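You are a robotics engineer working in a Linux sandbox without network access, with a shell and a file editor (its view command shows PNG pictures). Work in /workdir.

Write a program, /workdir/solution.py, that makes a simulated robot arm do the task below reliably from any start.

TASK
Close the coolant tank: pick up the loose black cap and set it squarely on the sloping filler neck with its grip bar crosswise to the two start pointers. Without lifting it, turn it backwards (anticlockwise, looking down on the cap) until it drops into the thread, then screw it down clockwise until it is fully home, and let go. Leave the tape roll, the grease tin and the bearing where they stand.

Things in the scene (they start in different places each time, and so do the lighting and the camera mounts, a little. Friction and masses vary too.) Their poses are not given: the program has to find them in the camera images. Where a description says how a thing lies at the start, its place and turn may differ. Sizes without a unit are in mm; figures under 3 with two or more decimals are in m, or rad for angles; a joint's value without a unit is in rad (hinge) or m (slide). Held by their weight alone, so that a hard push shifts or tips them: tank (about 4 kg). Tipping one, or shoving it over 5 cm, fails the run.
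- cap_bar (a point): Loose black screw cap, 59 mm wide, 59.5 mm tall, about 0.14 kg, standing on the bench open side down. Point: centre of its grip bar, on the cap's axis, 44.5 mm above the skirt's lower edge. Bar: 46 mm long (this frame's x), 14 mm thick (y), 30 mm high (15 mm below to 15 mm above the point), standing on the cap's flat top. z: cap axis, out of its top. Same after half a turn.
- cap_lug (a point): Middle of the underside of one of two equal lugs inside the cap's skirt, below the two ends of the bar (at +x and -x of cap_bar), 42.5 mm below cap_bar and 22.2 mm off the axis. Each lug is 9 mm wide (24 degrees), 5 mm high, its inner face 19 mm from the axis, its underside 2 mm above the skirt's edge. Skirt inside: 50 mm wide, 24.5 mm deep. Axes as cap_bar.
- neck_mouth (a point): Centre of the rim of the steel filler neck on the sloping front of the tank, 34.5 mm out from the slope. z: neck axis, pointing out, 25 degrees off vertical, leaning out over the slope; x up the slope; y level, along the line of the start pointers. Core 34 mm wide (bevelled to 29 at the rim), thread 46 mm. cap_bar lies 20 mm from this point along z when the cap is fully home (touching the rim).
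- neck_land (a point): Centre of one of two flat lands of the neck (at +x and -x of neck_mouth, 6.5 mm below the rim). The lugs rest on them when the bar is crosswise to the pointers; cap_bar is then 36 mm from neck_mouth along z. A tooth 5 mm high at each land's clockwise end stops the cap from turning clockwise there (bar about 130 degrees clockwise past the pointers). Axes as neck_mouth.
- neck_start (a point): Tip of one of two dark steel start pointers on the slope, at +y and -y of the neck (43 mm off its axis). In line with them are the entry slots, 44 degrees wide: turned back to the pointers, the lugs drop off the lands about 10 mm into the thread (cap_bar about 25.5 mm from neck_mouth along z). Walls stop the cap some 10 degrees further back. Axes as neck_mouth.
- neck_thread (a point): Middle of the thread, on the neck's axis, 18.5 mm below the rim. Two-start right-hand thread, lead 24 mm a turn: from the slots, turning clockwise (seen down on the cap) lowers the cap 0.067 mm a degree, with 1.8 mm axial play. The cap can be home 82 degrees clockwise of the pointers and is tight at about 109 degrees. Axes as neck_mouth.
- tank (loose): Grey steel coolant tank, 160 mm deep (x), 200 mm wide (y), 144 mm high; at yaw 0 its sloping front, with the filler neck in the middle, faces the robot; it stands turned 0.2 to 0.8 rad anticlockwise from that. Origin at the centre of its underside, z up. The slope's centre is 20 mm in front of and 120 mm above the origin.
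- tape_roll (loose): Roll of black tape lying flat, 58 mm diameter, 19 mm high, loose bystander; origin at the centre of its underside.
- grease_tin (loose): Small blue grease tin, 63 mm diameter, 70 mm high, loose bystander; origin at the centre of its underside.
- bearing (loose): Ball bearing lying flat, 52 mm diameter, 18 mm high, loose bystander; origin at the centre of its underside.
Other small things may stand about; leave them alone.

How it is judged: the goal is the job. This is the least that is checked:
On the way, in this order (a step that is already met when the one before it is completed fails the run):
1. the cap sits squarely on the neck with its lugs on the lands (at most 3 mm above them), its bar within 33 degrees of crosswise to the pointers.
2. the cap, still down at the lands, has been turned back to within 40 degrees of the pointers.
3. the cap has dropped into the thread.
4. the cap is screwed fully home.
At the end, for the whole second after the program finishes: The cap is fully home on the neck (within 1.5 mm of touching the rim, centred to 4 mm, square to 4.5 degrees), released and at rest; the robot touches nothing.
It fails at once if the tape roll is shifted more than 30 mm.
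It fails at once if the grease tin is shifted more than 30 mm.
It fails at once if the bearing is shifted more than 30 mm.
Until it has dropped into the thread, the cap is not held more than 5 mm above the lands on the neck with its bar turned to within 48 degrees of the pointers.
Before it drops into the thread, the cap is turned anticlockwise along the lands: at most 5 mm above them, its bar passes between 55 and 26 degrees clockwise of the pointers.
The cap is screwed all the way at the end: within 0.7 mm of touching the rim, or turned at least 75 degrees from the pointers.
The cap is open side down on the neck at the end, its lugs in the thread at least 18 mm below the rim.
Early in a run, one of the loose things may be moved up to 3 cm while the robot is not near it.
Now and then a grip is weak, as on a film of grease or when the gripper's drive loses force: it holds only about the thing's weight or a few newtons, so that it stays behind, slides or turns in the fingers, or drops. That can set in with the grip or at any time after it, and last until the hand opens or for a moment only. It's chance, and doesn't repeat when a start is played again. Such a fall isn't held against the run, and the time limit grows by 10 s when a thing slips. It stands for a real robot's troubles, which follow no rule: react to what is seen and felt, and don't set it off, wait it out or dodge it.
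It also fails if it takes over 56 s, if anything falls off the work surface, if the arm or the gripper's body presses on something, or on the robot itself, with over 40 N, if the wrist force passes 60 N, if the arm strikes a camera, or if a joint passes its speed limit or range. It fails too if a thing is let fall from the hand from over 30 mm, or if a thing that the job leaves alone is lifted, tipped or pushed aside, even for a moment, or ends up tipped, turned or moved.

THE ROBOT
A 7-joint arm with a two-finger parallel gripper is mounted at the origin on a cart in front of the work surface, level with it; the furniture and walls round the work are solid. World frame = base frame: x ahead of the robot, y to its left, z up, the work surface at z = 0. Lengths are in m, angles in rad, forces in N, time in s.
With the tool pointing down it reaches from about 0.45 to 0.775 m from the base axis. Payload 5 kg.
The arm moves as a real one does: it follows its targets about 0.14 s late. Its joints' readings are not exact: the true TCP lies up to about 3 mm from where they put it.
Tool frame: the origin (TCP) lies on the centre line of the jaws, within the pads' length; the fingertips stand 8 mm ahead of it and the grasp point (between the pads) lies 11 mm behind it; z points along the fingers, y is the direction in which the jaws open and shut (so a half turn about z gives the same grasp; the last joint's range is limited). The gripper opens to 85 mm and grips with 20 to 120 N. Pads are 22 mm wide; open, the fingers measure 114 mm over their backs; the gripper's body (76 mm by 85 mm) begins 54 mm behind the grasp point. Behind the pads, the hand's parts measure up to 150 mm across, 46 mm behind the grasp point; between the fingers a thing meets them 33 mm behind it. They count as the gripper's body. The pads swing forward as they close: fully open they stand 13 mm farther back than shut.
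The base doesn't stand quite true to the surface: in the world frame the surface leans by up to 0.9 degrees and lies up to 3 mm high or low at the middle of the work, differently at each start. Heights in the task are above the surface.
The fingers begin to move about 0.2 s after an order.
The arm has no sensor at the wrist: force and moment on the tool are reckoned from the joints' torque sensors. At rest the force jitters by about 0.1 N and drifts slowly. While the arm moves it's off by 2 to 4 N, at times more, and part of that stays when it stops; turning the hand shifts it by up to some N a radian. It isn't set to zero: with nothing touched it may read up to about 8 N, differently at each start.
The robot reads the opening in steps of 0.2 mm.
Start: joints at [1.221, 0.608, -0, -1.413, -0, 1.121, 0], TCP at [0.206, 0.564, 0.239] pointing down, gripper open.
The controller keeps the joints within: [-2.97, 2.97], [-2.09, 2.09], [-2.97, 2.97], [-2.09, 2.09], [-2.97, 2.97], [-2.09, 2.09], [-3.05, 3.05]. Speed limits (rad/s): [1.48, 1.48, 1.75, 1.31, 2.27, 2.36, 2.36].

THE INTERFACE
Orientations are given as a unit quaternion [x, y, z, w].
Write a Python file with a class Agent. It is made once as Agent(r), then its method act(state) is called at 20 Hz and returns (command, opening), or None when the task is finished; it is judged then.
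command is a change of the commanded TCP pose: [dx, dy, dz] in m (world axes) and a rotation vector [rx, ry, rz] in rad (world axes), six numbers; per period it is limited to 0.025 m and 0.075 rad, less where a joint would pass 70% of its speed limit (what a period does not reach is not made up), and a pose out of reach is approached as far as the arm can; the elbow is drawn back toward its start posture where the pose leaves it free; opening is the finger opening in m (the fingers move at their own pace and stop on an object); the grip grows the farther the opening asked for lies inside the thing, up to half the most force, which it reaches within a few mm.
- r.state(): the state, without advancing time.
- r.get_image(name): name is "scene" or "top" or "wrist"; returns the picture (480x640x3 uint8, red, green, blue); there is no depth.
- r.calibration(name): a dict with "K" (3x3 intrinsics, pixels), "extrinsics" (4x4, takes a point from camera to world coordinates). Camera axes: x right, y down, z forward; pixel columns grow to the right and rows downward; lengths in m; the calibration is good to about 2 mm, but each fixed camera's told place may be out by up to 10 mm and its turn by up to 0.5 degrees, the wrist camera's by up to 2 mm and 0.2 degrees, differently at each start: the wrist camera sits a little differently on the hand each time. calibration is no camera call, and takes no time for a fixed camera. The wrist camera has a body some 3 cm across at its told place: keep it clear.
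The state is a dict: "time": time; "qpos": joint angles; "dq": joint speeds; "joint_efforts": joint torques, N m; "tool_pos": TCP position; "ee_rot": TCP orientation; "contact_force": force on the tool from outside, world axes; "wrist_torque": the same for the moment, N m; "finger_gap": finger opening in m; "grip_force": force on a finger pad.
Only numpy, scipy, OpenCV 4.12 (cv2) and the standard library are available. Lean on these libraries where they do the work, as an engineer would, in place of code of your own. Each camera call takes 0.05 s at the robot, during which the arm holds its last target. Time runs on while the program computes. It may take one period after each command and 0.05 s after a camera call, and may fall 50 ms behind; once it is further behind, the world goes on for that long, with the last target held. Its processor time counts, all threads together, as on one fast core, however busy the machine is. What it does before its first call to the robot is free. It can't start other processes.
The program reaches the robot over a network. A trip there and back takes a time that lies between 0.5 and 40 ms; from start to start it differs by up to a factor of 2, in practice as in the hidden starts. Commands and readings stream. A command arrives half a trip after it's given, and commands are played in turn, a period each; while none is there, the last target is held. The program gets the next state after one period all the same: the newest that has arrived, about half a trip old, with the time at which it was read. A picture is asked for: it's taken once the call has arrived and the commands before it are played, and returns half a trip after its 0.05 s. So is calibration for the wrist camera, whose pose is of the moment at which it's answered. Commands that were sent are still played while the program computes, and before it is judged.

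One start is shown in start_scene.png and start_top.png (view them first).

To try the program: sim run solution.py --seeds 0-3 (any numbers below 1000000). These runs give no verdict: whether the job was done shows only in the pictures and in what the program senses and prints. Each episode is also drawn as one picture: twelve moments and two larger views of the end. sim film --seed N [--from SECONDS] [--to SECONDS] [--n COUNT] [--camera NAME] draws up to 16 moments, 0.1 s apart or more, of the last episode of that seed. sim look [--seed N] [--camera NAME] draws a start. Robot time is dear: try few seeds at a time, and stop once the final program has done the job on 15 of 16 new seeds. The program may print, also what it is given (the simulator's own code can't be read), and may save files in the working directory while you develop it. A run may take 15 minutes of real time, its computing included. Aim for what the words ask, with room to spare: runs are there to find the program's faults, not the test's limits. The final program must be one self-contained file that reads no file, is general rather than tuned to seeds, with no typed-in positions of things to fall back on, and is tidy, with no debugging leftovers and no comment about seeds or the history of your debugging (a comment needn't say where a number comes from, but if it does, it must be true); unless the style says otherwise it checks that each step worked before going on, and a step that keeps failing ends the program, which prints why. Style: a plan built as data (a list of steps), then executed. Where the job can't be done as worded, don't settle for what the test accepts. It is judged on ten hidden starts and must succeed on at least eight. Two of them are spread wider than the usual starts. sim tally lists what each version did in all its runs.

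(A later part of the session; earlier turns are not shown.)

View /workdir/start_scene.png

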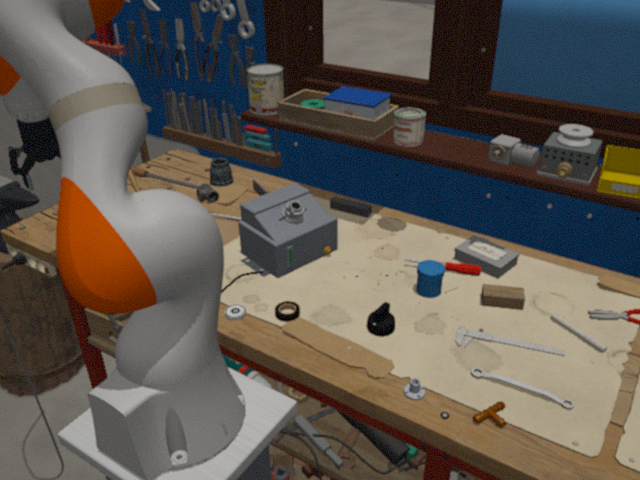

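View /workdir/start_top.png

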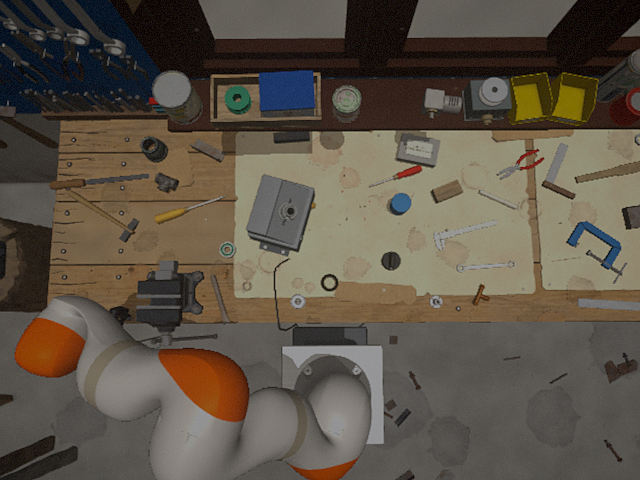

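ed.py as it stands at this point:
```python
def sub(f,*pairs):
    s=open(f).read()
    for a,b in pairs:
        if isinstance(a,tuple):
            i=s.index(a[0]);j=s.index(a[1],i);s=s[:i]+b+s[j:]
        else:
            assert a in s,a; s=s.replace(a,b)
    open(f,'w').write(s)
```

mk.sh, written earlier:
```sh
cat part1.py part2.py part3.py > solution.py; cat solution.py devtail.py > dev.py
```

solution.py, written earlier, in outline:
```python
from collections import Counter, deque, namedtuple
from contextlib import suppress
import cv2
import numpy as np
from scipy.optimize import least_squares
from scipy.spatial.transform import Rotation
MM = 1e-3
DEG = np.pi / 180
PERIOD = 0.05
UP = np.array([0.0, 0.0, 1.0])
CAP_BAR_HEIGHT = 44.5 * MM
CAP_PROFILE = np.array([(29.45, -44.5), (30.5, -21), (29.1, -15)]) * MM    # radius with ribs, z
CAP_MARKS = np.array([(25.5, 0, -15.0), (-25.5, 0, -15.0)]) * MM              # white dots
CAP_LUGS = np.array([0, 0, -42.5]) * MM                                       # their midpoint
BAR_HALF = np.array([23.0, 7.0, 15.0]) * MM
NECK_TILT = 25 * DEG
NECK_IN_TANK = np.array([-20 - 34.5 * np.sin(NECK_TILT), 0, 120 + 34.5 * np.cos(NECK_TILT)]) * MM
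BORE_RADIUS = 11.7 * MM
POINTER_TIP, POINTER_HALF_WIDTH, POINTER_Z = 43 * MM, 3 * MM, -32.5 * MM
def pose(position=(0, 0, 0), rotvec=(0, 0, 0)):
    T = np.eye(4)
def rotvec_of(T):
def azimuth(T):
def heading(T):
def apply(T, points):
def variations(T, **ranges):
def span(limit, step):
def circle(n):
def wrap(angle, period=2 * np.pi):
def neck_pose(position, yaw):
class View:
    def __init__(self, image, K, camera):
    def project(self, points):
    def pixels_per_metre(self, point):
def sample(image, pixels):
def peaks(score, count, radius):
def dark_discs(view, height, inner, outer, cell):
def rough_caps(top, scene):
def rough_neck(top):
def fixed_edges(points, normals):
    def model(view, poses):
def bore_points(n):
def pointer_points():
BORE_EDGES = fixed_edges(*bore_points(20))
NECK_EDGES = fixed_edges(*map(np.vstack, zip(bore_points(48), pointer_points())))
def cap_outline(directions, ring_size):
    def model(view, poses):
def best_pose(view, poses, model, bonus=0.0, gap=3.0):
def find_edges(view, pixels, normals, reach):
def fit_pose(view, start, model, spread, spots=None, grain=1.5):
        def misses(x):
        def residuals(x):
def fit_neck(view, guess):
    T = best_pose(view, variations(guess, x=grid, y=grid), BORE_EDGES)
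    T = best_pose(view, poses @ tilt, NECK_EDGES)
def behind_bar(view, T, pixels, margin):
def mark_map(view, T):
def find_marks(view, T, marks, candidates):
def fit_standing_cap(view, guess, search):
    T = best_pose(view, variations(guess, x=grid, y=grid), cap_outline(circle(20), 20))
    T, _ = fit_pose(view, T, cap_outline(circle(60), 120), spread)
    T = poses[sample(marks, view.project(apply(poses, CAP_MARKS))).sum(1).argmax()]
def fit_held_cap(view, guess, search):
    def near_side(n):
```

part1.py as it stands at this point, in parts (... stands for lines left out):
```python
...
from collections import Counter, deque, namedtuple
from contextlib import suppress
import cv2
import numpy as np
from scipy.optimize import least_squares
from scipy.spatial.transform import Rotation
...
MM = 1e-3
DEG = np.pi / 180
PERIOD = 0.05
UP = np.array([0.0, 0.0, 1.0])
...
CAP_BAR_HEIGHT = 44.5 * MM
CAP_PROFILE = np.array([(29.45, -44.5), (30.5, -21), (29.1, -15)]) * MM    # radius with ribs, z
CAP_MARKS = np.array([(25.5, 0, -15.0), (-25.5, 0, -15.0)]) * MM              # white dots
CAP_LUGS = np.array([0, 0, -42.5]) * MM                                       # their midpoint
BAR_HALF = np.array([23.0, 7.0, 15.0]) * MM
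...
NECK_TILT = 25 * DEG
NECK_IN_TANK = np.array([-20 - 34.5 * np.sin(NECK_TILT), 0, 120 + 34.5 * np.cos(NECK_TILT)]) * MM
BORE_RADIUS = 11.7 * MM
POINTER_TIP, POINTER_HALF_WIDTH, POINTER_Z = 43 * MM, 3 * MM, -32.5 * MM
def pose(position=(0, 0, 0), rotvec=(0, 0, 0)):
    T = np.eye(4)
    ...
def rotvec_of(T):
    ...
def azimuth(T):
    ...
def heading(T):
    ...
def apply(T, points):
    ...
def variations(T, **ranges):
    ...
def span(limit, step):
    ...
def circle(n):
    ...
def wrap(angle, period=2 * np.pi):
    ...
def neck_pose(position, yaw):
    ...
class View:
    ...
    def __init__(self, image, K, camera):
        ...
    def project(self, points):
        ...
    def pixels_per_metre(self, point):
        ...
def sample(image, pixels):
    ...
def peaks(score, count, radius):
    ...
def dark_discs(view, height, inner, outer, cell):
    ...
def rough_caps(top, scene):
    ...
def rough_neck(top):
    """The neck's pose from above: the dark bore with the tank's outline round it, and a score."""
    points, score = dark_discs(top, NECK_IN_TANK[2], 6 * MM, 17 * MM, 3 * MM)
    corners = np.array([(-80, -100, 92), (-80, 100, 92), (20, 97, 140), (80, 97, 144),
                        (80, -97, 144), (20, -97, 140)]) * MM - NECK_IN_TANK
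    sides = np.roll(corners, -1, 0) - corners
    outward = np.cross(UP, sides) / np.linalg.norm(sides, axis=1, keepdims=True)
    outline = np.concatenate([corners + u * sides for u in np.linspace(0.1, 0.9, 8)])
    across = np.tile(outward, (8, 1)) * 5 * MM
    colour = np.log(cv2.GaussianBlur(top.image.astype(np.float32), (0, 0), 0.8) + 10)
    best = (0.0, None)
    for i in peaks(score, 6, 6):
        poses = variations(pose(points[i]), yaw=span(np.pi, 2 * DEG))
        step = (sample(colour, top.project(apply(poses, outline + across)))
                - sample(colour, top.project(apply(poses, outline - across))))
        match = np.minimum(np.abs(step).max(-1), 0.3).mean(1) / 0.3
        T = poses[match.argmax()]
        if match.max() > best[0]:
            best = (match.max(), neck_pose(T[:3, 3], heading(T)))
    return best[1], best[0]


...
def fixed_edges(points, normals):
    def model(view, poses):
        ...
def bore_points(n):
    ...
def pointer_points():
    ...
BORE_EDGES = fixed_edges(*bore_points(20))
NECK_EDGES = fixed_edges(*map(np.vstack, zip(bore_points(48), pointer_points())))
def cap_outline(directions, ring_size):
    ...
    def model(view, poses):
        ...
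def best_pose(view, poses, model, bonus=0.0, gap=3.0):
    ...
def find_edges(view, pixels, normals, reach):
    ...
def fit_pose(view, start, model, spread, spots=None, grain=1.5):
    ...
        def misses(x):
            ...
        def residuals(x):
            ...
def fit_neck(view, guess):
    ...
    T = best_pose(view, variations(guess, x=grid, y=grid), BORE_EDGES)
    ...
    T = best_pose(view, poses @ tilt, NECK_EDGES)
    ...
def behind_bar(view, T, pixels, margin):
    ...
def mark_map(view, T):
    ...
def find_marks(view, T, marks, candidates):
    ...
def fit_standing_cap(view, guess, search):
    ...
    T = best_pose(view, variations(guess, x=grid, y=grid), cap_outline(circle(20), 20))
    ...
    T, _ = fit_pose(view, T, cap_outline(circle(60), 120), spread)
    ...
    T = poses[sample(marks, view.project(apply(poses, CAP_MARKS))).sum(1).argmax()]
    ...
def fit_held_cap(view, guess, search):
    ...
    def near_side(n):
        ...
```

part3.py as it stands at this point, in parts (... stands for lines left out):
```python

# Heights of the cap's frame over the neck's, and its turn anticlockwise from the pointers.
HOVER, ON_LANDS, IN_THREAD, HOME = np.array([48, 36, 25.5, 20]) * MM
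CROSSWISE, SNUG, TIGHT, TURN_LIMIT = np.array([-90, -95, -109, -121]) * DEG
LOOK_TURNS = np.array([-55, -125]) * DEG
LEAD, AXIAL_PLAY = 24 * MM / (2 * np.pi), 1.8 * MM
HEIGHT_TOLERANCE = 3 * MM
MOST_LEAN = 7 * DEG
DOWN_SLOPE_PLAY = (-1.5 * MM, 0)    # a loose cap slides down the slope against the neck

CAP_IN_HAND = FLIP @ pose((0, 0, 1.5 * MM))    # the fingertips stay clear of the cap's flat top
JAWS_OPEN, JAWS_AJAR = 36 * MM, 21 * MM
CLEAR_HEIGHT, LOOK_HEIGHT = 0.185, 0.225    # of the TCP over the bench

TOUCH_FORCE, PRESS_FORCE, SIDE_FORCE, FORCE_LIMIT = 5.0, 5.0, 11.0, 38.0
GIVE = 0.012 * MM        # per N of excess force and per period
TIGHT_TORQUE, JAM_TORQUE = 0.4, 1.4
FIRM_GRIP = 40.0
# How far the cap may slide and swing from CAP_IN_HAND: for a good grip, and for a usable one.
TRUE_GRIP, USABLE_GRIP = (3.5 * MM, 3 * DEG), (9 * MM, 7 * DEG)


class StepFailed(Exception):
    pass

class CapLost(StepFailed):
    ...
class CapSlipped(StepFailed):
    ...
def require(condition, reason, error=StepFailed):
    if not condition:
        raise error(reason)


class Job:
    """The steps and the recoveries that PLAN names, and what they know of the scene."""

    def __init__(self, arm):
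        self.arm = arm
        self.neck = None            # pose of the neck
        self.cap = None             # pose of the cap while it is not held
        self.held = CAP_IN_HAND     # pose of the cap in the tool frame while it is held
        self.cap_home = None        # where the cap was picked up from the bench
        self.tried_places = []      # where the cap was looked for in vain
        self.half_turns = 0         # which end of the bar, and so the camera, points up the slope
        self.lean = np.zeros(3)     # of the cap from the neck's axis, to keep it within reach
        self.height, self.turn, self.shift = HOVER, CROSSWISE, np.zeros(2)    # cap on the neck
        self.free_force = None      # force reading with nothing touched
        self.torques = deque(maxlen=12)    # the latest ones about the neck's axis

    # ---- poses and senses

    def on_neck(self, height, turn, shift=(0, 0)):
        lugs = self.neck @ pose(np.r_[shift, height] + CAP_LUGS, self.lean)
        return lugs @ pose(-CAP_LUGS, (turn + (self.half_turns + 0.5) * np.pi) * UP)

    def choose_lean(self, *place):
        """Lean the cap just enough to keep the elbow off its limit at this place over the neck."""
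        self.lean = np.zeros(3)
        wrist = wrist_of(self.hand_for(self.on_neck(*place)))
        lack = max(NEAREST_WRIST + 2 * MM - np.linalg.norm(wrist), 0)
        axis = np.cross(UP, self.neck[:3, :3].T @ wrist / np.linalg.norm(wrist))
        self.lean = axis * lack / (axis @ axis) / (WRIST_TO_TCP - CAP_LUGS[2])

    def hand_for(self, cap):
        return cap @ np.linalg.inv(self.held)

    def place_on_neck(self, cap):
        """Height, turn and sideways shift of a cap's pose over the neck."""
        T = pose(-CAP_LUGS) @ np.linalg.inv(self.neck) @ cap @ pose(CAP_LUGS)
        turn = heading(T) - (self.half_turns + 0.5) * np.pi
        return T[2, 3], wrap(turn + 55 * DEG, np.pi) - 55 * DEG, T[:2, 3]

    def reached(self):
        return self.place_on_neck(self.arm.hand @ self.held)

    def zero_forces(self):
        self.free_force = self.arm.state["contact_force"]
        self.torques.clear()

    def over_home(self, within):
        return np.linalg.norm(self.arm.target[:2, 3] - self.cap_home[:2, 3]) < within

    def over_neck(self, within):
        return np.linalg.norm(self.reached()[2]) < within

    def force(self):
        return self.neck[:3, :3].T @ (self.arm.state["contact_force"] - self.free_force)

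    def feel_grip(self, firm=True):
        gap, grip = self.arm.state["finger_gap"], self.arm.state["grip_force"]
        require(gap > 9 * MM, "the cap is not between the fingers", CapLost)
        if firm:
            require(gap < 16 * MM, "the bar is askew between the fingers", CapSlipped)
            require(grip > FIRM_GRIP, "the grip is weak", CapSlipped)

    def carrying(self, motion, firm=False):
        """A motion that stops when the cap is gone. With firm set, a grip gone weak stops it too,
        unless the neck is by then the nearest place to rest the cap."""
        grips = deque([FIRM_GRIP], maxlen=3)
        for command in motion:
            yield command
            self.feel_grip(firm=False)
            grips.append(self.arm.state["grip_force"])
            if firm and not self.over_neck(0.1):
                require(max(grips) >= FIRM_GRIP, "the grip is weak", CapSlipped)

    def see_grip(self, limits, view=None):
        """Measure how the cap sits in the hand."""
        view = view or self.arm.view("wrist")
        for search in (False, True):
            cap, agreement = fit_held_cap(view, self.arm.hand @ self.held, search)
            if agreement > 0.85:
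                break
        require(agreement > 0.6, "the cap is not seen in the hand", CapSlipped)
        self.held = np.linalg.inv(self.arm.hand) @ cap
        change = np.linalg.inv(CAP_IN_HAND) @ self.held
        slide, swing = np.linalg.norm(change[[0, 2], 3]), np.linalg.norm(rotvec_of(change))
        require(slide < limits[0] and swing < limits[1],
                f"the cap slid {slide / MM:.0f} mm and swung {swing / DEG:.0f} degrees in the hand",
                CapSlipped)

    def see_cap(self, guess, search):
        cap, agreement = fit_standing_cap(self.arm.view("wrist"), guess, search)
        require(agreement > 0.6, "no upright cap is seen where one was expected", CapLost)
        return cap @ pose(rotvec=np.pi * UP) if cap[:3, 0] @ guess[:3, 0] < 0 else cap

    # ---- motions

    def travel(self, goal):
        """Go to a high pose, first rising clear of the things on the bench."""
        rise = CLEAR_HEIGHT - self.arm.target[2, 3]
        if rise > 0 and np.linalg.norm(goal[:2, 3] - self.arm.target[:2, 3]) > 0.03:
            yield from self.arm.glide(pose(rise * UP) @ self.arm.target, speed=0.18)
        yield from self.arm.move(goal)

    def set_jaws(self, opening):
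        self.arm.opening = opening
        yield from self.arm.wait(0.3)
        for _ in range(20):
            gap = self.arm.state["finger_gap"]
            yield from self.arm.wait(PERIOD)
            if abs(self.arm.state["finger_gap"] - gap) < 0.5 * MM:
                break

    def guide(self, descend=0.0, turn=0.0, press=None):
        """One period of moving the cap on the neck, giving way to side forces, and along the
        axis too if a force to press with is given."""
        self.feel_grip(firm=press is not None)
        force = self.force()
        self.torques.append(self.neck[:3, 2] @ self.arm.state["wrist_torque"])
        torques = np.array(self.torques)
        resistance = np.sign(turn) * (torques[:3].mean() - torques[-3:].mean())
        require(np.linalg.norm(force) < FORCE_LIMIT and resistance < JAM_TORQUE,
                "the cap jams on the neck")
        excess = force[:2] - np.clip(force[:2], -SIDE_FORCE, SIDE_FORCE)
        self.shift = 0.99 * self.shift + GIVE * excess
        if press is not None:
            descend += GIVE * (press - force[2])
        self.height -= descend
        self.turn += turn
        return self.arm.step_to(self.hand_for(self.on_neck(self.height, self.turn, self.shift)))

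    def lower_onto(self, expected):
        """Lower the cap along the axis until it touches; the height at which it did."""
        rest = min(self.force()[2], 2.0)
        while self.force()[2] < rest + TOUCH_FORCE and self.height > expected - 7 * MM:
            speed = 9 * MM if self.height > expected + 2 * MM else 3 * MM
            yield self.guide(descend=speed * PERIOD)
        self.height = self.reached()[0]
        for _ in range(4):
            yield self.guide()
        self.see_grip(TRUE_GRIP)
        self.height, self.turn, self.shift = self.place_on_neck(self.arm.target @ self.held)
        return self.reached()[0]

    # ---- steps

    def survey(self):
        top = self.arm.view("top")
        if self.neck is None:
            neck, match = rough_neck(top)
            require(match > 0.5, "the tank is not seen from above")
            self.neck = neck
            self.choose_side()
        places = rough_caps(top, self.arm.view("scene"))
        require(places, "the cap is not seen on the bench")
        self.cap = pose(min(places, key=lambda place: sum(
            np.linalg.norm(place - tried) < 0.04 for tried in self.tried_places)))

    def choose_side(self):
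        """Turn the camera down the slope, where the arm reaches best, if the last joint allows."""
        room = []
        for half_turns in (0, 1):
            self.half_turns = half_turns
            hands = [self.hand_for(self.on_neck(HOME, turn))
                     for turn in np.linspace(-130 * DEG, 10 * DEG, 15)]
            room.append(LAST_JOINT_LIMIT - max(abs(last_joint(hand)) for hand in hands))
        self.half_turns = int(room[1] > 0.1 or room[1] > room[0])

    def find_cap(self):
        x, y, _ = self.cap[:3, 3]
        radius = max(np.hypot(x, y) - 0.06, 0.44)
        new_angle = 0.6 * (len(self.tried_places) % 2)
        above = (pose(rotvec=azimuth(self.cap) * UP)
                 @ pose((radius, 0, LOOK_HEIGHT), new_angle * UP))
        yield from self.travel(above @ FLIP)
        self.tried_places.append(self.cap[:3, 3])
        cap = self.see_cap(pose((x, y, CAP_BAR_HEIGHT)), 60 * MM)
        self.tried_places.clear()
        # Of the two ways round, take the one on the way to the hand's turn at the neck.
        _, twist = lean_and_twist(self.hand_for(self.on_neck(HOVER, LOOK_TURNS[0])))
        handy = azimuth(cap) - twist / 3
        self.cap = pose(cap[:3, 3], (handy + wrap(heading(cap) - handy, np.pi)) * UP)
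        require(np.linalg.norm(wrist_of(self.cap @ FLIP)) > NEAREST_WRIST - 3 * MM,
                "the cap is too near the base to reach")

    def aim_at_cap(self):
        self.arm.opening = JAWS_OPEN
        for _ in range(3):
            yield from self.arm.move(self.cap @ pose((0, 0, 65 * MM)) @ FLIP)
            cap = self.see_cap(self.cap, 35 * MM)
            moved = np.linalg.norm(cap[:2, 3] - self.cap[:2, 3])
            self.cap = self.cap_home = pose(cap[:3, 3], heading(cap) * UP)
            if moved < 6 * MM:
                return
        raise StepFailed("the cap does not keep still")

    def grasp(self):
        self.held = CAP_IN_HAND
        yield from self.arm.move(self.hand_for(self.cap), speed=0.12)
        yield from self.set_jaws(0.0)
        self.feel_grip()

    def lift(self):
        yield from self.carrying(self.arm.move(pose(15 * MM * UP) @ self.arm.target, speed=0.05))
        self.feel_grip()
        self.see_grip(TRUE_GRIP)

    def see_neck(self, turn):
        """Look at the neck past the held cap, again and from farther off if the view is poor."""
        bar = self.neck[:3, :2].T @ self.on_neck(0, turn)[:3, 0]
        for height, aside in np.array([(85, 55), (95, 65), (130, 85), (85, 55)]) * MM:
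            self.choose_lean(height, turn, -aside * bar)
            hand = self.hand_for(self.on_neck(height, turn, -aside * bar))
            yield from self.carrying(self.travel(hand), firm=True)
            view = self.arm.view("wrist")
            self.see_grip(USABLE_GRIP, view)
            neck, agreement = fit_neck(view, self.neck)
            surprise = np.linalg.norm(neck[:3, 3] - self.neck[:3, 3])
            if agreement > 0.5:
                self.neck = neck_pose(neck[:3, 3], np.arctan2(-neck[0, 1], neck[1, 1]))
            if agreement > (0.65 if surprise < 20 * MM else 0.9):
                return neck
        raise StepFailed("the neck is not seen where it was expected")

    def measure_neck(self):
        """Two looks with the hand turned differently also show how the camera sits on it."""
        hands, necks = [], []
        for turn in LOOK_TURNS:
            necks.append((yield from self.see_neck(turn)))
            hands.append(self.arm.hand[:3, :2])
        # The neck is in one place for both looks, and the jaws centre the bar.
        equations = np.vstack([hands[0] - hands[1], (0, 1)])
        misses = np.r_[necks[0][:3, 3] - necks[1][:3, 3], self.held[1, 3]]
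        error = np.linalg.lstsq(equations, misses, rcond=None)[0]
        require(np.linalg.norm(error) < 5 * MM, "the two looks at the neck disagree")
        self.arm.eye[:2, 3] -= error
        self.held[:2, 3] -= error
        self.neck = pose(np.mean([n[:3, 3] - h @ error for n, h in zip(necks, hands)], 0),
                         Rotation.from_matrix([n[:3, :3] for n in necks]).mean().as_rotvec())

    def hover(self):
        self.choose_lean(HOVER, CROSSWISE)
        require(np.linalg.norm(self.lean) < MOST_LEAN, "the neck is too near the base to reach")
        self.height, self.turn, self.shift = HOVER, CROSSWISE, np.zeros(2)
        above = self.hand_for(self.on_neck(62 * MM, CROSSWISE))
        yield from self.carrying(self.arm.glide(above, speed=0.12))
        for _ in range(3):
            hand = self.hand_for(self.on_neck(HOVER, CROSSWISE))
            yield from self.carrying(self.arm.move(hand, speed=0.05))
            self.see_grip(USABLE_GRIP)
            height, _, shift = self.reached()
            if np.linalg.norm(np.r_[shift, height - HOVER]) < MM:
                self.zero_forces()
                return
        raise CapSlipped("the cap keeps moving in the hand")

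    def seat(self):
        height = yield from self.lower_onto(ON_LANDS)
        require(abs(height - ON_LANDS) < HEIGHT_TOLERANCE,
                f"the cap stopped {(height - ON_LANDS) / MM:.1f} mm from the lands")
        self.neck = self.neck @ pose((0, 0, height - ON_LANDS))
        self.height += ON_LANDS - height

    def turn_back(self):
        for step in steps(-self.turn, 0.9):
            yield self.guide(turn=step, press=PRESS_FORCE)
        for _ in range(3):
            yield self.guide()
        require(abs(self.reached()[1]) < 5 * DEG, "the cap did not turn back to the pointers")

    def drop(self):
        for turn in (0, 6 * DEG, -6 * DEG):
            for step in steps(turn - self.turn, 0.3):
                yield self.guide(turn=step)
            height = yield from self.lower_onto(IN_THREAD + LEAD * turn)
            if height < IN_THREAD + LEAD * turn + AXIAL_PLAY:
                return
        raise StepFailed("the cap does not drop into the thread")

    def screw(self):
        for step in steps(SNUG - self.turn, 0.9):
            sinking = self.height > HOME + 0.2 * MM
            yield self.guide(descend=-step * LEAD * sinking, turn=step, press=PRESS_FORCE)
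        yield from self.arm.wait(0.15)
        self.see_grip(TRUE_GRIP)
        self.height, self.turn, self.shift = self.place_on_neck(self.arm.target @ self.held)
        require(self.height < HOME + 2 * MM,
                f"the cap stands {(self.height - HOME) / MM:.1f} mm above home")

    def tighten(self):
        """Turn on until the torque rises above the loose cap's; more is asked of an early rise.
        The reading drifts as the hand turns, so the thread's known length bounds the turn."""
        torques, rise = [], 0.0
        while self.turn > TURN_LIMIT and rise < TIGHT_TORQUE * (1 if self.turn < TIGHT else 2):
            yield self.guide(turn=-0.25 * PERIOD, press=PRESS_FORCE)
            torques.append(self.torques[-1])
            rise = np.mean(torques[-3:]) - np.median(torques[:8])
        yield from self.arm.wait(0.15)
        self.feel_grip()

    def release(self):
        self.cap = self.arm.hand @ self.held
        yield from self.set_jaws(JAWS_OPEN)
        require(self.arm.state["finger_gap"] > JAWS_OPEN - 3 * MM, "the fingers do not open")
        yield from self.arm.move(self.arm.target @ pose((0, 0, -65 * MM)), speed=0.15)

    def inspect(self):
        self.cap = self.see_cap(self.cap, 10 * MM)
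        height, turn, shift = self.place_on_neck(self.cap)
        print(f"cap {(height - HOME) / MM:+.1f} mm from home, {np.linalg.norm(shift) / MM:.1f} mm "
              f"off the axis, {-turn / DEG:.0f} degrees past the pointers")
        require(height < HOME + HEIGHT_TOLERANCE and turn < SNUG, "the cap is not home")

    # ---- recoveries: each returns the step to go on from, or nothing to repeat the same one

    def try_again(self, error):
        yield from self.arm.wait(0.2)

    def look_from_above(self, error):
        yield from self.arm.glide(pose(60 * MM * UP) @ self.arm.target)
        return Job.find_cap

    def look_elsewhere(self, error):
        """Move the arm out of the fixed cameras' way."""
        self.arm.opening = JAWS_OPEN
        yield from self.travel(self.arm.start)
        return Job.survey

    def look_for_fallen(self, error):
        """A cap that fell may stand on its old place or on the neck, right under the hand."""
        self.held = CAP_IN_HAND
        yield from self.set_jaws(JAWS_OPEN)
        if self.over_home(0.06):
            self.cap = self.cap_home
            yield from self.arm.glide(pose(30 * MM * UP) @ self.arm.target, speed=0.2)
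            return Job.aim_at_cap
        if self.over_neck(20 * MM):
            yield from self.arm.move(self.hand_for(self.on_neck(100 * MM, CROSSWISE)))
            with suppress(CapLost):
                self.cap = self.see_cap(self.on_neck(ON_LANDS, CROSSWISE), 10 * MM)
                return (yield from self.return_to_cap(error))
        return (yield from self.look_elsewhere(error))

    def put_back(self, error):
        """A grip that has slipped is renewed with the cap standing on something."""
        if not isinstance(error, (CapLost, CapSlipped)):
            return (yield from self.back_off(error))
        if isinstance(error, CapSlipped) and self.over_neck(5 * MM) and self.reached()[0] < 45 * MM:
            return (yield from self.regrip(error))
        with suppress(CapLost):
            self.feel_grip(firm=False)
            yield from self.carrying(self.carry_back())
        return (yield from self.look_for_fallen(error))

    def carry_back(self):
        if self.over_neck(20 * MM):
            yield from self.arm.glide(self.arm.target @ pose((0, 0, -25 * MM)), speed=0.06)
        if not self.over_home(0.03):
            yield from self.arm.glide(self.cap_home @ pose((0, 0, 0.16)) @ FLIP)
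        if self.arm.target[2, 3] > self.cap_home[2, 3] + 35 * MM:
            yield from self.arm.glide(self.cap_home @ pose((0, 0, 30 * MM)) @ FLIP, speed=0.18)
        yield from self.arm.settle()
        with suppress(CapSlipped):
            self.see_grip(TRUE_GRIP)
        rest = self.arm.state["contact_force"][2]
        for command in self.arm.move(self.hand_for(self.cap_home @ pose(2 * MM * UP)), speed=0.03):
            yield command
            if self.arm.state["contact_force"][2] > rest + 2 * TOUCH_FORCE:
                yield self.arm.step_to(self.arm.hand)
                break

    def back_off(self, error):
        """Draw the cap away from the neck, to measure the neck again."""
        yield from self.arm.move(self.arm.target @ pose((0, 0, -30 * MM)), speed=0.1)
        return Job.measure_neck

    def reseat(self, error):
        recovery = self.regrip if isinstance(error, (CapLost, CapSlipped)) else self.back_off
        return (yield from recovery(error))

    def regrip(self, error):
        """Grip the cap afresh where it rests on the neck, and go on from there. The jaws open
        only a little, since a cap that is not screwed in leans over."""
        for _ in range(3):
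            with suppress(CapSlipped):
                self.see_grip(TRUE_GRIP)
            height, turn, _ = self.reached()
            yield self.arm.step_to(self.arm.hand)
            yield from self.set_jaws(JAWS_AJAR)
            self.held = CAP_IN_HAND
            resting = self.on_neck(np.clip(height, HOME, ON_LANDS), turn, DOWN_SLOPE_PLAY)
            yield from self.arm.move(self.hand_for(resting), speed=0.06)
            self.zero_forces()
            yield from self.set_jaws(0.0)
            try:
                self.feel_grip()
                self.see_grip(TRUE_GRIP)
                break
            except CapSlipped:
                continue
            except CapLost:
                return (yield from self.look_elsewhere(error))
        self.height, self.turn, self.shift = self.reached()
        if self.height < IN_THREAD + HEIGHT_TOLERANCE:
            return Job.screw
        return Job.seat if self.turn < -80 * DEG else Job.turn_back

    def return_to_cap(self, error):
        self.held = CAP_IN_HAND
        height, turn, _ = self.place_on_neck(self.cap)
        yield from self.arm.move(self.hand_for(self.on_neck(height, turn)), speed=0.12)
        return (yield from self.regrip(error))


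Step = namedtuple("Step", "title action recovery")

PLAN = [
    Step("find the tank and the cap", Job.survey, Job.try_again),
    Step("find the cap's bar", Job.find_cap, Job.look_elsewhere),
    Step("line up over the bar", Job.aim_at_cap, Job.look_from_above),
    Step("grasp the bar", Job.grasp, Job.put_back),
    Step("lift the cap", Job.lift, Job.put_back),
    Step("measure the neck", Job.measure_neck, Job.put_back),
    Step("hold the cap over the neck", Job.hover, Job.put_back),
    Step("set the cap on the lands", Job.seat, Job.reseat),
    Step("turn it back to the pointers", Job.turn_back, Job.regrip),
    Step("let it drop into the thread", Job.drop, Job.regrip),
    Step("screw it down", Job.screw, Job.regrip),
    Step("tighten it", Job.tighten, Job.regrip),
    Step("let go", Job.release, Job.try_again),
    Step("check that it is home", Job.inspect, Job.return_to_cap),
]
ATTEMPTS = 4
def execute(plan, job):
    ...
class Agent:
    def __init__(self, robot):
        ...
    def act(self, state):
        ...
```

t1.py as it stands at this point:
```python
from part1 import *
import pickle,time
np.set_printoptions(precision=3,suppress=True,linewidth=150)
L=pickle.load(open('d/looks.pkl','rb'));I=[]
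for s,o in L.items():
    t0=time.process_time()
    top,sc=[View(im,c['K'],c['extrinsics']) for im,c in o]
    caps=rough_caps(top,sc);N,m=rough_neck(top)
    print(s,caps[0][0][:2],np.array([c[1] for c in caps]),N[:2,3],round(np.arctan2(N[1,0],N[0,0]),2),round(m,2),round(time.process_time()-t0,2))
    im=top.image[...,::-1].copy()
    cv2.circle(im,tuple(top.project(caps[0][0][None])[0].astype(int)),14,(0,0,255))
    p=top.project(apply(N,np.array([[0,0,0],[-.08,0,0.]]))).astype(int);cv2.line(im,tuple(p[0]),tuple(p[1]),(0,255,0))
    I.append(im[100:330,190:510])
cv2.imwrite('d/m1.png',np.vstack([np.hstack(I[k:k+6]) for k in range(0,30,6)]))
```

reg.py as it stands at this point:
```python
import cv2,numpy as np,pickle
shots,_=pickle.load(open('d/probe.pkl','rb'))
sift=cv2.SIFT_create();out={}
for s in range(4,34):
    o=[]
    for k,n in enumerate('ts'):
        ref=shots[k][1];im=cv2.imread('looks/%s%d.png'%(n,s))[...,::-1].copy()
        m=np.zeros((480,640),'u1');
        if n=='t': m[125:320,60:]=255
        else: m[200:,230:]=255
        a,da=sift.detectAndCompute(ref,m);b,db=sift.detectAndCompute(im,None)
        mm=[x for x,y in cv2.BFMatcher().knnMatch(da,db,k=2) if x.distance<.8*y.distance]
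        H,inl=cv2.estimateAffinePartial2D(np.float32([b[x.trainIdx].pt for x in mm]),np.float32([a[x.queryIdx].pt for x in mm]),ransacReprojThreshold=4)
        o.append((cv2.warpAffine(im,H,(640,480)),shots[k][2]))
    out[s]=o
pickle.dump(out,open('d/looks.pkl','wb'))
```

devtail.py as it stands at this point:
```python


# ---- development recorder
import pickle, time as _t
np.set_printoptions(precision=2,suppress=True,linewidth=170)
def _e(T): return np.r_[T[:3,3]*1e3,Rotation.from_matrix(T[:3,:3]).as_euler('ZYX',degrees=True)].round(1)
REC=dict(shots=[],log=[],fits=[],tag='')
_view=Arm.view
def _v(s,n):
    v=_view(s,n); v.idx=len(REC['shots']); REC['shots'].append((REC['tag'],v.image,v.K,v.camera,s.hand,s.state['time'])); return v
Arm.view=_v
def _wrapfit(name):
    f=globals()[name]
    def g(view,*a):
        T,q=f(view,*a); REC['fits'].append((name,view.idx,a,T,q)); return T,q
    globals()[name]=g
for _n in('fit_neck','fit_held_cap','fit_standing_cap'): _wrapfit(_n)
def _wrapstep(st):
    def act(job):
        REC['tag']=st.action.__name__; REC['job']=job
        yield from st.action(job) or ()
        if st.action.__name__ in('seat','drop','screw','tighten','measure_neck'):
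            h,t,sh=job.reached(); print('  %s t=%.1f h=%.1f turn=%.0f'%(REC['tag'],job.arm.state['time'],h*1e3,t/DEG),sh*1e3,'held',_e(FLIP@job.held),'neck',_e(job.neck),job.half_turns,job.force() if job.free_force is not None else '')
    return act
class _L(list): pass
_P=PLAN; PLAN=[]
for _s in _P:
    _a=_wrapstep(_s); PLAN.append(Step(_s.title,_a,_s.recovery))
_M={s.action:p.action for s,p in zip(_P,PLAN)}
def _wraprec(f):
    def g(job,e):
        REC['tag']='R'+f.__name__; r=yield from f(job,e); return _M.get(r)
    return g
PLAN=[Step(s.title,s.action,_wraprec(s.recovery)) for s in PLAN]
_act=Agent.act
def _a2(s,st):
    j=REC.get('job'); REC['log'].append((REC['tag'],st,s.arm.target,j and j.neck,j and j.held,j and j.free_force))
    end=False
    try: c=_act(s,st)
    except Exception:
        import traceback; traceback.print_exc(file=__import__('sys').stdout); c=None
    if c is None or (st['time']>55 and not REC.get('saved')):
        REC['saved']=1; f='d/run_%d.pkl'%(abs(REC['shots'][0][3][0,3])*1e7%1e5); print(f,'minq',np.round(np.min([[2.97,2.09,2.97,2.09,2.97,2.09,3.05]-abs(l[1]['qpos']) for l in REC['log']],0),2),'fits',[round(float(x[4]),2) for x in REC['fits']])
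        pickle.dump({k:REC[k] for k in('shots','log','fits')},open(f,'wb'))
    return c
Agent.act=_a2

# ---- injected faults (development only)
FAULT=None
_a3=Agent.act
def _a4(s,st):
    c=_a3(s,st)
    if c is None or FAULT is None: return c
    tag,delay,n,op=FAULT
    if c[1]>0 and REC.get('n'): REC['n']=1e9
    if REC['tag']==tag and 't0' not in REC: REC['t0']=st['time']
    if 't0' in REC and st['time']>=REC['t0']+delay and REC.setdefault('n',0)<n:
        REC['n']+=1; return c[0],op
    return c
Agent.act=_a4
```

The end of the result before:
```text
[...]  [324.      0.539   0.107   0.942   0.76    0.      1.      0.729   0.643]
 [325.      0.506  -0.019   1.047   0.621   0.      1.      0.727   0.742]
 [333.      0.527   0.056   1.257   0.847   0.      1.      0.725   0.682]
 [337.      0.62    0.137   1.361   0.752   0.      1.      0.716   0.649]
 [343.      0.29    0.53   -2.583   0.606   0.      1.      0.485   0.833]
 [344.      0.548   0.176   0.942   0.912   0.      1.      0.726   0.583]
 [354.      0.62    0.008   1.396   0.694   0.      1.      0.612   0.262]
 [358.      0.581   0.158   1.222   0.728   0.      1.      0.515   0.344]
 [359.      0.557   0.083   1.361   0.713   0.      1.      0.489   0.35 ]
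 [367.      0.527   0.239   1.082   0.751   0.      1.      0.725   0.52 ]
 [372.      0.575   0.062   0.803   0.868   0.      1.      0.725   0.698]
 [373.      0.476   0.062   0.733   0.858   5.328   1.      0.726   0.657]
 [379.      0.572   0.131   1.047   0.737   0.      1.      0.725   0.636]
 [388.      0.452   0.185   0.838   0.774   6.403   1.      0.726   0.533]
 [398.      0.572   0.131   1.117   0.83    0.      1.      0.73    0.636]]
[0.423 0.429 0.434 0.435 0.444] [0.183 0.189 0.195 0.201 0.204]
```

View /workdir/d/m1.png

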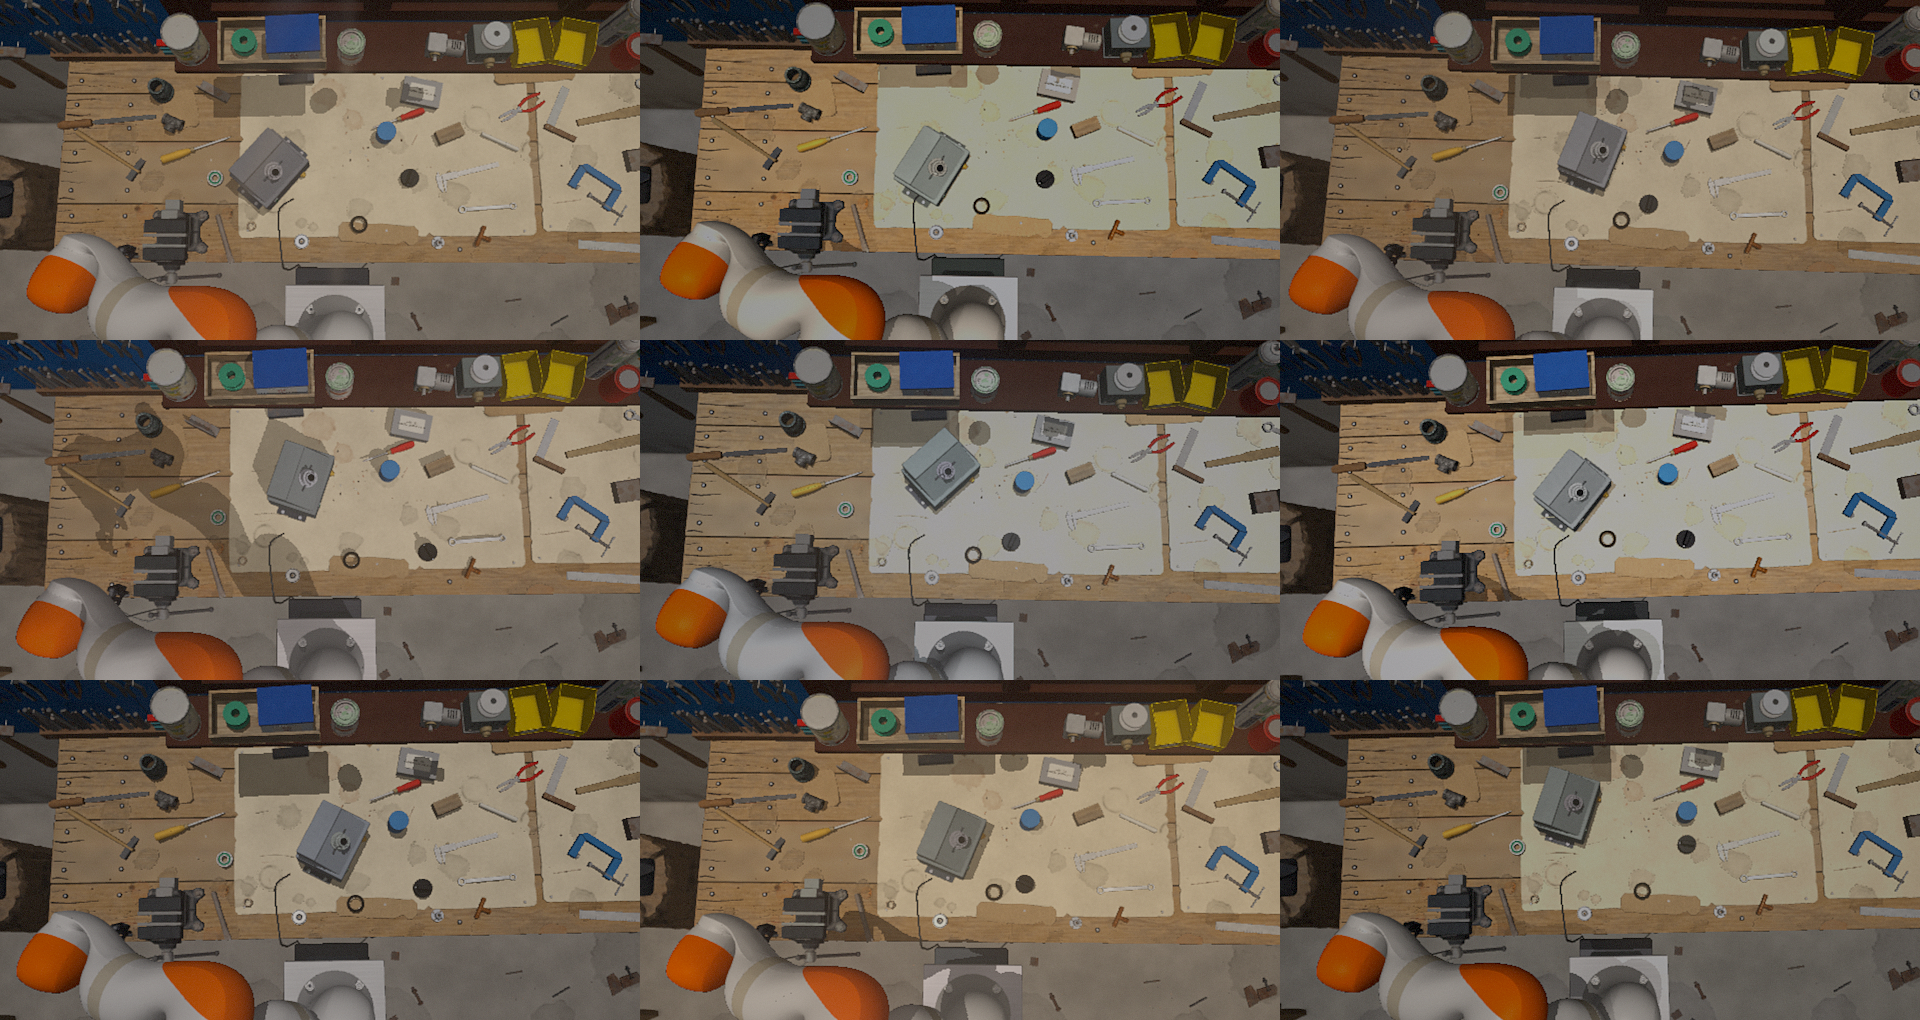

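```bash
cd /workdir; for s in $(seq 300 399); do f=$(sim look --seed $s --camera scene | awk '{print $2}'); mv $f looks/s$s.png; done; sed -i 's/for s in range(4,34)/for s in list(range(4,34))+list(range(300,400))/; s/(640,480)),shots/(640,480),borderMode=cv2.BORDER_REPLICATE),shots/' reg.py; python3 reg.py
python3 - <<'E'
from ed import sub
sub('part1.py',
(("    across = np.tile(outward","        T = poses[match"),'''    across = np.tile(outward, (8, 1)) * 5 * MM
    inland = outline * (0.8, 0.8, 1) - across
    colour = np.log(cv2.GaussianBlur(top.image.astype(np.float32), (0, 0), 0.8) + 10)

    def contrast(poses, places):
        step = (sample(colour, top.project(apply(poses, places + across)))
                - sample(colour, top.project(apply(poses, places - across))))
        return np.minimum(np.abs(step).max(-1), 0.3).mean(1) / 0.3

    best = (0.0, None)
    for i in peaks(score, 10, 6):
        poses = variations(pose(points[i]), yaw=span(np.pi, 2 * DEG))
        match = contrast(poses, outline) - contrast(poses, inland)
'''),
("the dark bore with the tank's outline round it, and a score.\"\"\"","the dark bore, a plain surface round it and then the tank's\n    outline. Returns a score too.\"\"\""))
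sub('part3.py',("match > 0.5","match > 0.2"))
E
sh mk.sh; cat > t1.py <<'E'
from solution import *
import solution as S,pickle,time,viz
np.set_printoptions(precision=3,suppress=True,linewidth=150)
L=pickle.load(open('d/looks.pkl','rb'));I=[];O=[];old={int(r[0]):r for r in np.load('d/o.npy')}
for s,o in L.items():
    top,sc=[View(im,c['K'],c['extrinsics']) for im,c in o]
    caps=rough_caps(top,sc);t=time.process_time();N,m=rough_neck(top);t=time.process_time()-t
    pk=S.peaks;S.peaks=lambda a,b,c:[i for i in pk(a,b,c) if np.hypot(.2+i[0]*.003-N[0,3],-.7+i[1]*.003-N[1,3])>.08];m2=rough_neck(top)[1];S.peaks=pk
    O.append((s,*caps[0][:2],len(caps),*N[:2,3],heading(N),m,m2,t,heading(N)-old[s][3] if s in old else 0))
O=np.array(O);print(O.min(0),O.max(0),sep='\n');print(O[np.argsort(O[:,7]-O[:,8])[:5]]);print(O[O[:,3]>1]);print(O[abs(O[:,-1])>.08])
E
python3 t1.py
```

```text
[ 4.     0.353 -0.316  1.     0.434 -0.052  0.698  0.433  0.222  0.035 -0.035]
[399.      0.593  -0.049   3.      0.62    0.254   1.396   0.894   0.445   0.052   3.491]
[[354.      0.56   -0.247   1.      0.62    0.008   1.361   0.586   0.423   0.038  -0.035]
 [343.      0.383  -0.298   1.      0.536  -0.031   0.908   0.433   0.261   0.042   3.491]
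 [325.      0.365  -0.274   1.      0.506  -0.019   1.047   0.533   0.358   0.038   0.   ]
 [306.      0.416  -0.124   1.      0.566   0.029   1.326   0.556   0.344   0.04   -0.035]
 [304.      0.446  -0.268   1.      0.569   0.092   1.152   0.651   0.432   0.04   -0.035]]
[[20.     0.464 -0.289  3.     0.608  0.119  1.082  0.666  0.441  0.04   0.   ]]
[[343.      0.383  -0.298   1.      0.536  -0.031   0.908   0.433   0.261   0.042   3.491]]
```

```bash
cd /workdir; python3 - <<'E'
from ed import sub
sub('part3.py',
("match > 0.2","match > 0.3"),
("MOST_LEAN = 7 * DEG\n","SMALL_LEAN, MOST_LEAN, MOST_PITCH = np.array([1, 12, 16]) * DEG\n"),
("from CAP_IN_HAND: for a good grip, and for a usable one.","in the hand: for a good grip, and for a usable one."),
("        self.held = CAP_IN_HAND     # pose of the cap in the tool frame while it is held\n",
 "        self.grip = CAP_IN_HAND     # pose of the cap in the tool frame, as it is meant to be\n        self.held = CAP_IN_HAND     # the same, as last seen\n        self.grips = {}             # the grip for each turn at which the cap must be square\n        self.swap_turn = None       # where to change from one of those to the other\n"),
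("        self.lean = np.zeros(3)     # of the cap from the neck's axis, to keep it within reach\n",""),
(("    def on_neck","    def place_on_neck"),'''    def on_neck(self, height, turn, shift=(0, 0), lean=(0, 0, 0)):
        lugs = self.neck @ pose(np.r_[shift, height] + CAP_LUGS, lean)
        return lugs @ pose(-CAP_LUGS, (turn + (self.half_turns + 0.5) * np.pi) * UP)

    def hand_for(self, cap):
        return cap @ np.linalg.inv(self.held)

    def lean_needed(self, *place):
        """How the cap must lean at this place over the neck to keep the elbow off its limit."""
        wrist = wrist_of(self.hand_for(self.on_neck(*place)))
        lack = max(NEAREST_WRIST + 2 * MM - np.linalg.norm(wrist), 0)
        axis = np.cross(UP, self.neck[:3, :3].T @ wrist / np.linalg.norm(wrist))
        return axis * lack / (axis @ axis) / (WRIST_TO_TCP - CAP_LUGS[2])

    def hand_at(self, height, turn, shift=(0, 0)):
        lean = self.lean_needed(height, turn, shift)
        return self.hand_for(self.on_neck(height, turn, shift, lean))

    def pitched_grip(self, turn):
        """The grip, pitched least along the bar, that reaches the cap standing square at a turn."""
        grips = [CAP_IN_HAND @ pose((0, 0, -8 * MM * abs(pitch)), (0, pitch, 0))
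                 for pitch in sorted(span(MOST_PITCH, DEG), key=abs)]
        cap = self.on_neck(ON_LANDS, turn)
        return max(grips, key=lambda grip: min(np.linalg.norm(wrist_of(cap @ np.linalg.inv(grip))),
                                               NEAREST_WRIST + 2 * MM))

'''),
("change = np.linalg.inv(CAP_IN_HAND) @ self.held","change = np.linalg.inv(self.grip) @ self.held"),
("self.hand_for(self.on_neck(self.height, self.turn, self.shift))","self.hand_at(self.height, self.turn, self.shift)"),
("    # ---- steps\n",'''    def grip_afresh(self):
        """Open and shut the jaws on the cap where it rests on the neck. They open only a little,
        since a cap that is not screwed in leans over."""
        height, turn, _ = self.reached()
        yield self.arm.step_to(self.arm.hand)
        yield from self.set_jaws(JAWS_AJAR)
        self.held = self.grip
        hand = self.hand_at(np.clip(height, HOME, ON_LANDS), turn, DOWN_SLOPE_PLAY)
        yield from self.arm.move(hand, speed=0.06)
        self.zero_forces()
        yield from self.set_jaws(0.0)
        self.feel_grip()
        self.see_grip(TRUE_GRIP)
        self.height, self.turn, self.shift = self.reached()

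    def turn_to(self, goal, grip, lead):
        """Turn the cap with a light press, along the lands or down the thread, changing to the
        given grip on the way."""
        stops = [goal]
        if grip is not self.grip:
            stops.insert(0, np.clip(self.swap_turn, *sorted((self.turn, goal))))
        for stop in stops:
            for step in steps(stop - self.turn, 0.9 if grip is CAP_IN_HAND else 0.6):
                sinking = self.height > HOME + 0.2 * MM
                yield self.guide(descend=-step * lead * sinking, turn=step, press=PRESS_FORCE)
            yield from self.arm.wait(0.15)
            if grip is not self.grip:
                self.grip = grip
                yield from self.grip_afresh()

    # ---- steps
'''),
("        self.held = CAP_IN_HAND\n        yield from self.arm.move(self.hand_for(self.cap)","        self.grip = self.held = CAP_IN_HAND\n        yield from self.arm.move(self.hand_for(self.cap)"),
("""            self.choose_lean(height, turn, -aside * bar)
            hand = self.hand_for(self.on_neck(height, turn, -aside * bar))
""","""            hand = self.hand_at(height, turn, -aside * bar)
"""),
(("    def hover(self):","            yield from self.carrying(self.arm.move(hand, speed=0.05))"),'''    def choose_grips(self):
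        """Near the base the elbow cannot fold enough to hold the hand square to the neck. The hand
        then pitches along the bar, so that the cap is square where it is seated, dropped and
        tightened. In between, where no pitch helps, the cap rocks on its lugs and the grip changes.
        """
        held, self.held = self.held, CAP_IN_HAND
        lean = self.lean_needed(ON_LANDS, CROSSWISE)
        self.held = held
        require(np.linalg.norm(lean) < MOST_LEAN, "the neck is too near the base to reach")
        self.grips = {turn: self.pitched_grip(turn) if np.linalg.norm(lean) > SMALL_LEAN
                      else CAP_IN_HAND for turn in (CROSSWISE, 0)}
        self.swap_turn = wrap(np.arctan2(lean[1], lean[0]) - np.pi / 2, np.pi)

    def hover(self):
        self.height, self.turn, self.shift = HOVER, CROSSWISE, np.zeros(2)
        yield from self.carrying(self.arm.glide(self.hand_at(62 * MM, CROSSWISE), speed=0.12))
        for _ in range(3):
            hand = self.hand_at(HOVER, CROSSWISE)
'''),
(("    def seat(self):","        require(abs(self.reached()[1])"),'''    def seat(self):
        height = yield from self.lower_onto(ON_LANDS)
        if self.grip is not self.grips[CROSSWISE] and height < ON_LANDS + 1.5 * HEIGHT_TOLERANCE:
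            self.grip = self.grips[CROSSWISE]
            yield from self.grip_afresh()
            height = yield from self.lower_onto(ON_LANDS)
        require(abs(height - ON_LANDS) < HEIGHT_TOLERANCE,
                f"the cap stopped {(height - ON_LANDS) / MM:.1f} mm from the lands")
        self.neck = self.neck @ pose((0, 0, height - ON_LANDS))
        self.height += ON_LANDS - height

    def turn_back(self):
        yield from self.turn_to(0, self.grips[0], lead=0)
'''),
(("        for step in steps(SNUG","        self.see_grip(TRUE_GRIP)\n        self.height, self.turn, self.shift = self.place_on_neck(self.arm.target @ self.held)\n        require(self.height < HOME"),"        yield from self.turn_to(SNUG, self.grips[CROSSWISE], lead=LEAD)\n"),
("        yield from self.arm.move(self.arm.target @ pose((0, 0, -65 * MM)), speed=0.15)","        yield from self.arm.move(self.arm.target @ pose((0, 0, -65 * MM)), speed=0.15)"),
("        self.cap = self.see_cap(self.cap, 10 * MM)\n        height, turn, shift","        self.cap = self.see_cap(self.on_neck(HOME, self.turn), 10 * MM)\n        height, turn, shift"),
("        self.cap = self.arm.hand @ self.held\n        yield from self.set_jaws(JAWS_OPEN)\n        require","        self.cap = self.arm.hand @ self.held\n        yield from self.set_jaws(JAWS_OPEN)\n        require"),
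("        self.held = CAP_IN_HAND\n        yield from self.set_jaws(JAWS_OPEN)\n        if self.over_home","        self.grip = self.held = CAP_IN_HAND\n        yield from self.set_jaws(JAWS_OPEN)\n        if self.over_home"),
("self.hand_for(self.on_neck(100 * MM, CROSSWISE))","self.hand_at(100 * MM, CROSSWISE)"),
(("    def regrip(self","        if self.height < IN_THREAD + HEIGHT"),'''    def regrip(self, error):
        """Grip the cap afresh on the neck, and go on from where it then stands."""
        with suppress(CapSlipped):
            self.see_grip(TRUE_GRIP)
        for _ in range(3):
            try:
                yield from self.grip_afresh()
                break
            except CapSlipped:
                self.height, self.turn, self.shift = self.reached()
            except CapLost:
                return (yield from self.look_elsewhere(error))
'''),
("        self.held = CAP_IN_HAND\n        height, turn, _ = self.place_on_neck(self.cap)\n        yield from self.arm.move(self.hand_for(self.on_neck(height, turn)), speed=0.12)","        self.held = self.grip\n        height, turn, _ = self.place_on_neck(self.cap)\n        yield from self.arm.move(self.hand_at(height, turn), speed=0.12)"),
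('    Step("hold the cap over','    Step("choose the grips", Job.choose_grips, Job.back_off),\n    Step("hold the cap over'),
)
sub('devtail.py',("in('seat','drop',","in('seat','turn_back','drop',"),("job.half_turns,","'tilt',np.degrees((np.linalg.inv(job.neck)@job.arm.hand@job.held)[:2,2]),job.half_turns,"))
E
sh mk.sh; rm -f d/run_*; sim run dev.py --seeds 312 | cut -c1-220;  sim run dev.py --seeds 203 | cut -c1-220
```

```text
seed 312: ran (37.37 s, 0.07 s of it while the program computed)
  peaks (forces smoothed over 0.04 s; joint_speed as a share of its limit): {'wrist_N': 11.26, 'joint_speed': 0.56}
  printed:
      measure_neck t=12.6 h=85.9 turn=-125 [ 42.83 -32.11] held [-0.2  0.1  2.8 -0.2 -0.4  0.1] neck [467.   64.7 150.1  40.7 -23.9  -0. ] tilt [-0.97  0.07] 1 
      seat t=17.9 h=36.0 turn=-90 [-1.31 -0.37] held [ 0.3  0.3 -0.1 -0.3 10.6 -0.1] neck [467.   64.6 150.1  40.7 -23.9  -0. ] tilt [-0.19 -0.02] 1 [-2.57  0.14  8.46]
      turn_back t=24.1 h=34.9 turn=-0 [-0.68  0.11] held [ -0.7   0.2  -0.1  -0.3 -11.4   0.1] neck [467.   64.6 150.1  40.7 -23.9  -0. ] tilt [-0.   -0.03] 1 [ 1.59 -0.66 -2.73]
      drop t=26.3 h=25.7 turn=0 [-0.49  0.38] held [ -1.    0.1   1.3  -0.1 -10.9   0.1] neck [467.   64.6 150.1  40.7 -23.9  -0. ] tilt [-0.06 -0.47] 1 [2.49 0.08 6.05]
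      screw t=32.5 h=20.4 turn=-95 [-1.04 -0.6 ] held [ 1.8  0.4  0.3 -1.1 11.6 -0.2] neck [467.   64.6 150.1  40.7 -23.9  -0. ] tilt [-0.41  0.04] 1 [-2.62  2.24  8.68]
      tighten t=34.5 h=20.4 turn=-119 [-0.67 -0.17] held [ 1.8  0.4  0.3 -1.1 11.6 -0.2] neck [467.   64.6 150.1  40.7 -23.9  -0. ] tilt [ 0.02 -0.04] 1 [-1.86  3.98  3.9 ]
    cap -0.4 mm from home, 1.0 mm off the axis, 118 degrees past the pointers
    the tank is closed
    d/run_48735.pkl minq [1.75 1.3  2.47 0.   2.27 0.97 0.45] fits [1.0, 0.96, 0.96, 0.95, 1.0, 0.96, 1.0, 0.95, 0.98, 0.91, 0.92, 0.97, 0.97, 0.96, 0.93, 1.0]
seed 312 drawn, picture: /workdir/pics/film_54_312.png
1 run
seed 203: ran (36.48 s, 0.07 s of it while the program computed)
  peaks (forces smoothed over 0.04 s; joint_speed as a share of its limit): {'wrist_N': 17.74, 'joint_speed': 0.52}
  printed:
      measure_neck t=12.5 h=85.4 turn=-126 [ 44.31 -31.2 ] held [ 0.6  0.2  2.4 -0.5 -0.3  0. ] neck [467.3  65.3 150.4  48.1 -24.3  -0.2] tilt [-0.5  -0.21] 1 
      seat t=17.9 h=36.0 turn=-91 [-1.69 -0.48] held [ 1.1  0.4  0.5 -0.6 10.1 -0.1] neck [467.1  65.  151.   48.1 -24.3  -0.2] tilt [-0.16  0.01] 1 [-4.84  0.85 15.67]
      turn_back t=23.8 h=35.1 turn=-0 [-0.57  0.14] held [-0.3  0.3  0.6 -0.2 -6.6  0.1] neck [467.1  65.  151.   48.1 -24.3  -0.2] tilt [ 0.03 -0.08] 1 [-1.26  1.04 -1.9 ]
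      drop t=25.6 h=25.9 turn=0 [-0.38  0.19] held [-0.4  0.2  0.6 -0.1 -6.5  0.2] neck [467.1  65.  151.   48.1 -24.3  -0.2] tilt [-0.07 -0.12] 1 [-1.96  2.15  5.42]
      screw t=31.6 h=19.8 turn=-95 [-1.36 -0.48] held [ 1.5  0.3 -0.6 -1.3 10.3 -0.2] neck [467.1  65.  151.   48.1 -24.3  -0.2] tilt [ 0.02 -0.03] 1 [-2.52  1.36 10.29]
      tighten t=33.6 h=19.7 turn=-121 [-0.85 -0.13] held [ 1.5  0.3 -0.6 -1.3 10.3 -0.2] neck [467.1  65.  151.   48.1 -24.3  -0.2] tilt [ 0.02 -0.04] 1 [-0.67 -1.23  5.44]
    cap -0.6 mm from home, 1.3 mm off the axis, 120 degrees past the pointers
    the tank is closed
    d/run_26123.pkl minq [1.75 1.36 2.5  0.   2.28 0.97 0.6 ] fits [1.0, 0.97, 0.94, 0.94, 0.98, 0.95, 0.94, 0.94, 0.96, 0.9, 0.93, 0.98, 0.98, 0.96, 0.95, 0.99]
seed 203 drawn, picture: /workdir/pics/film_55_203.png
1 run
```

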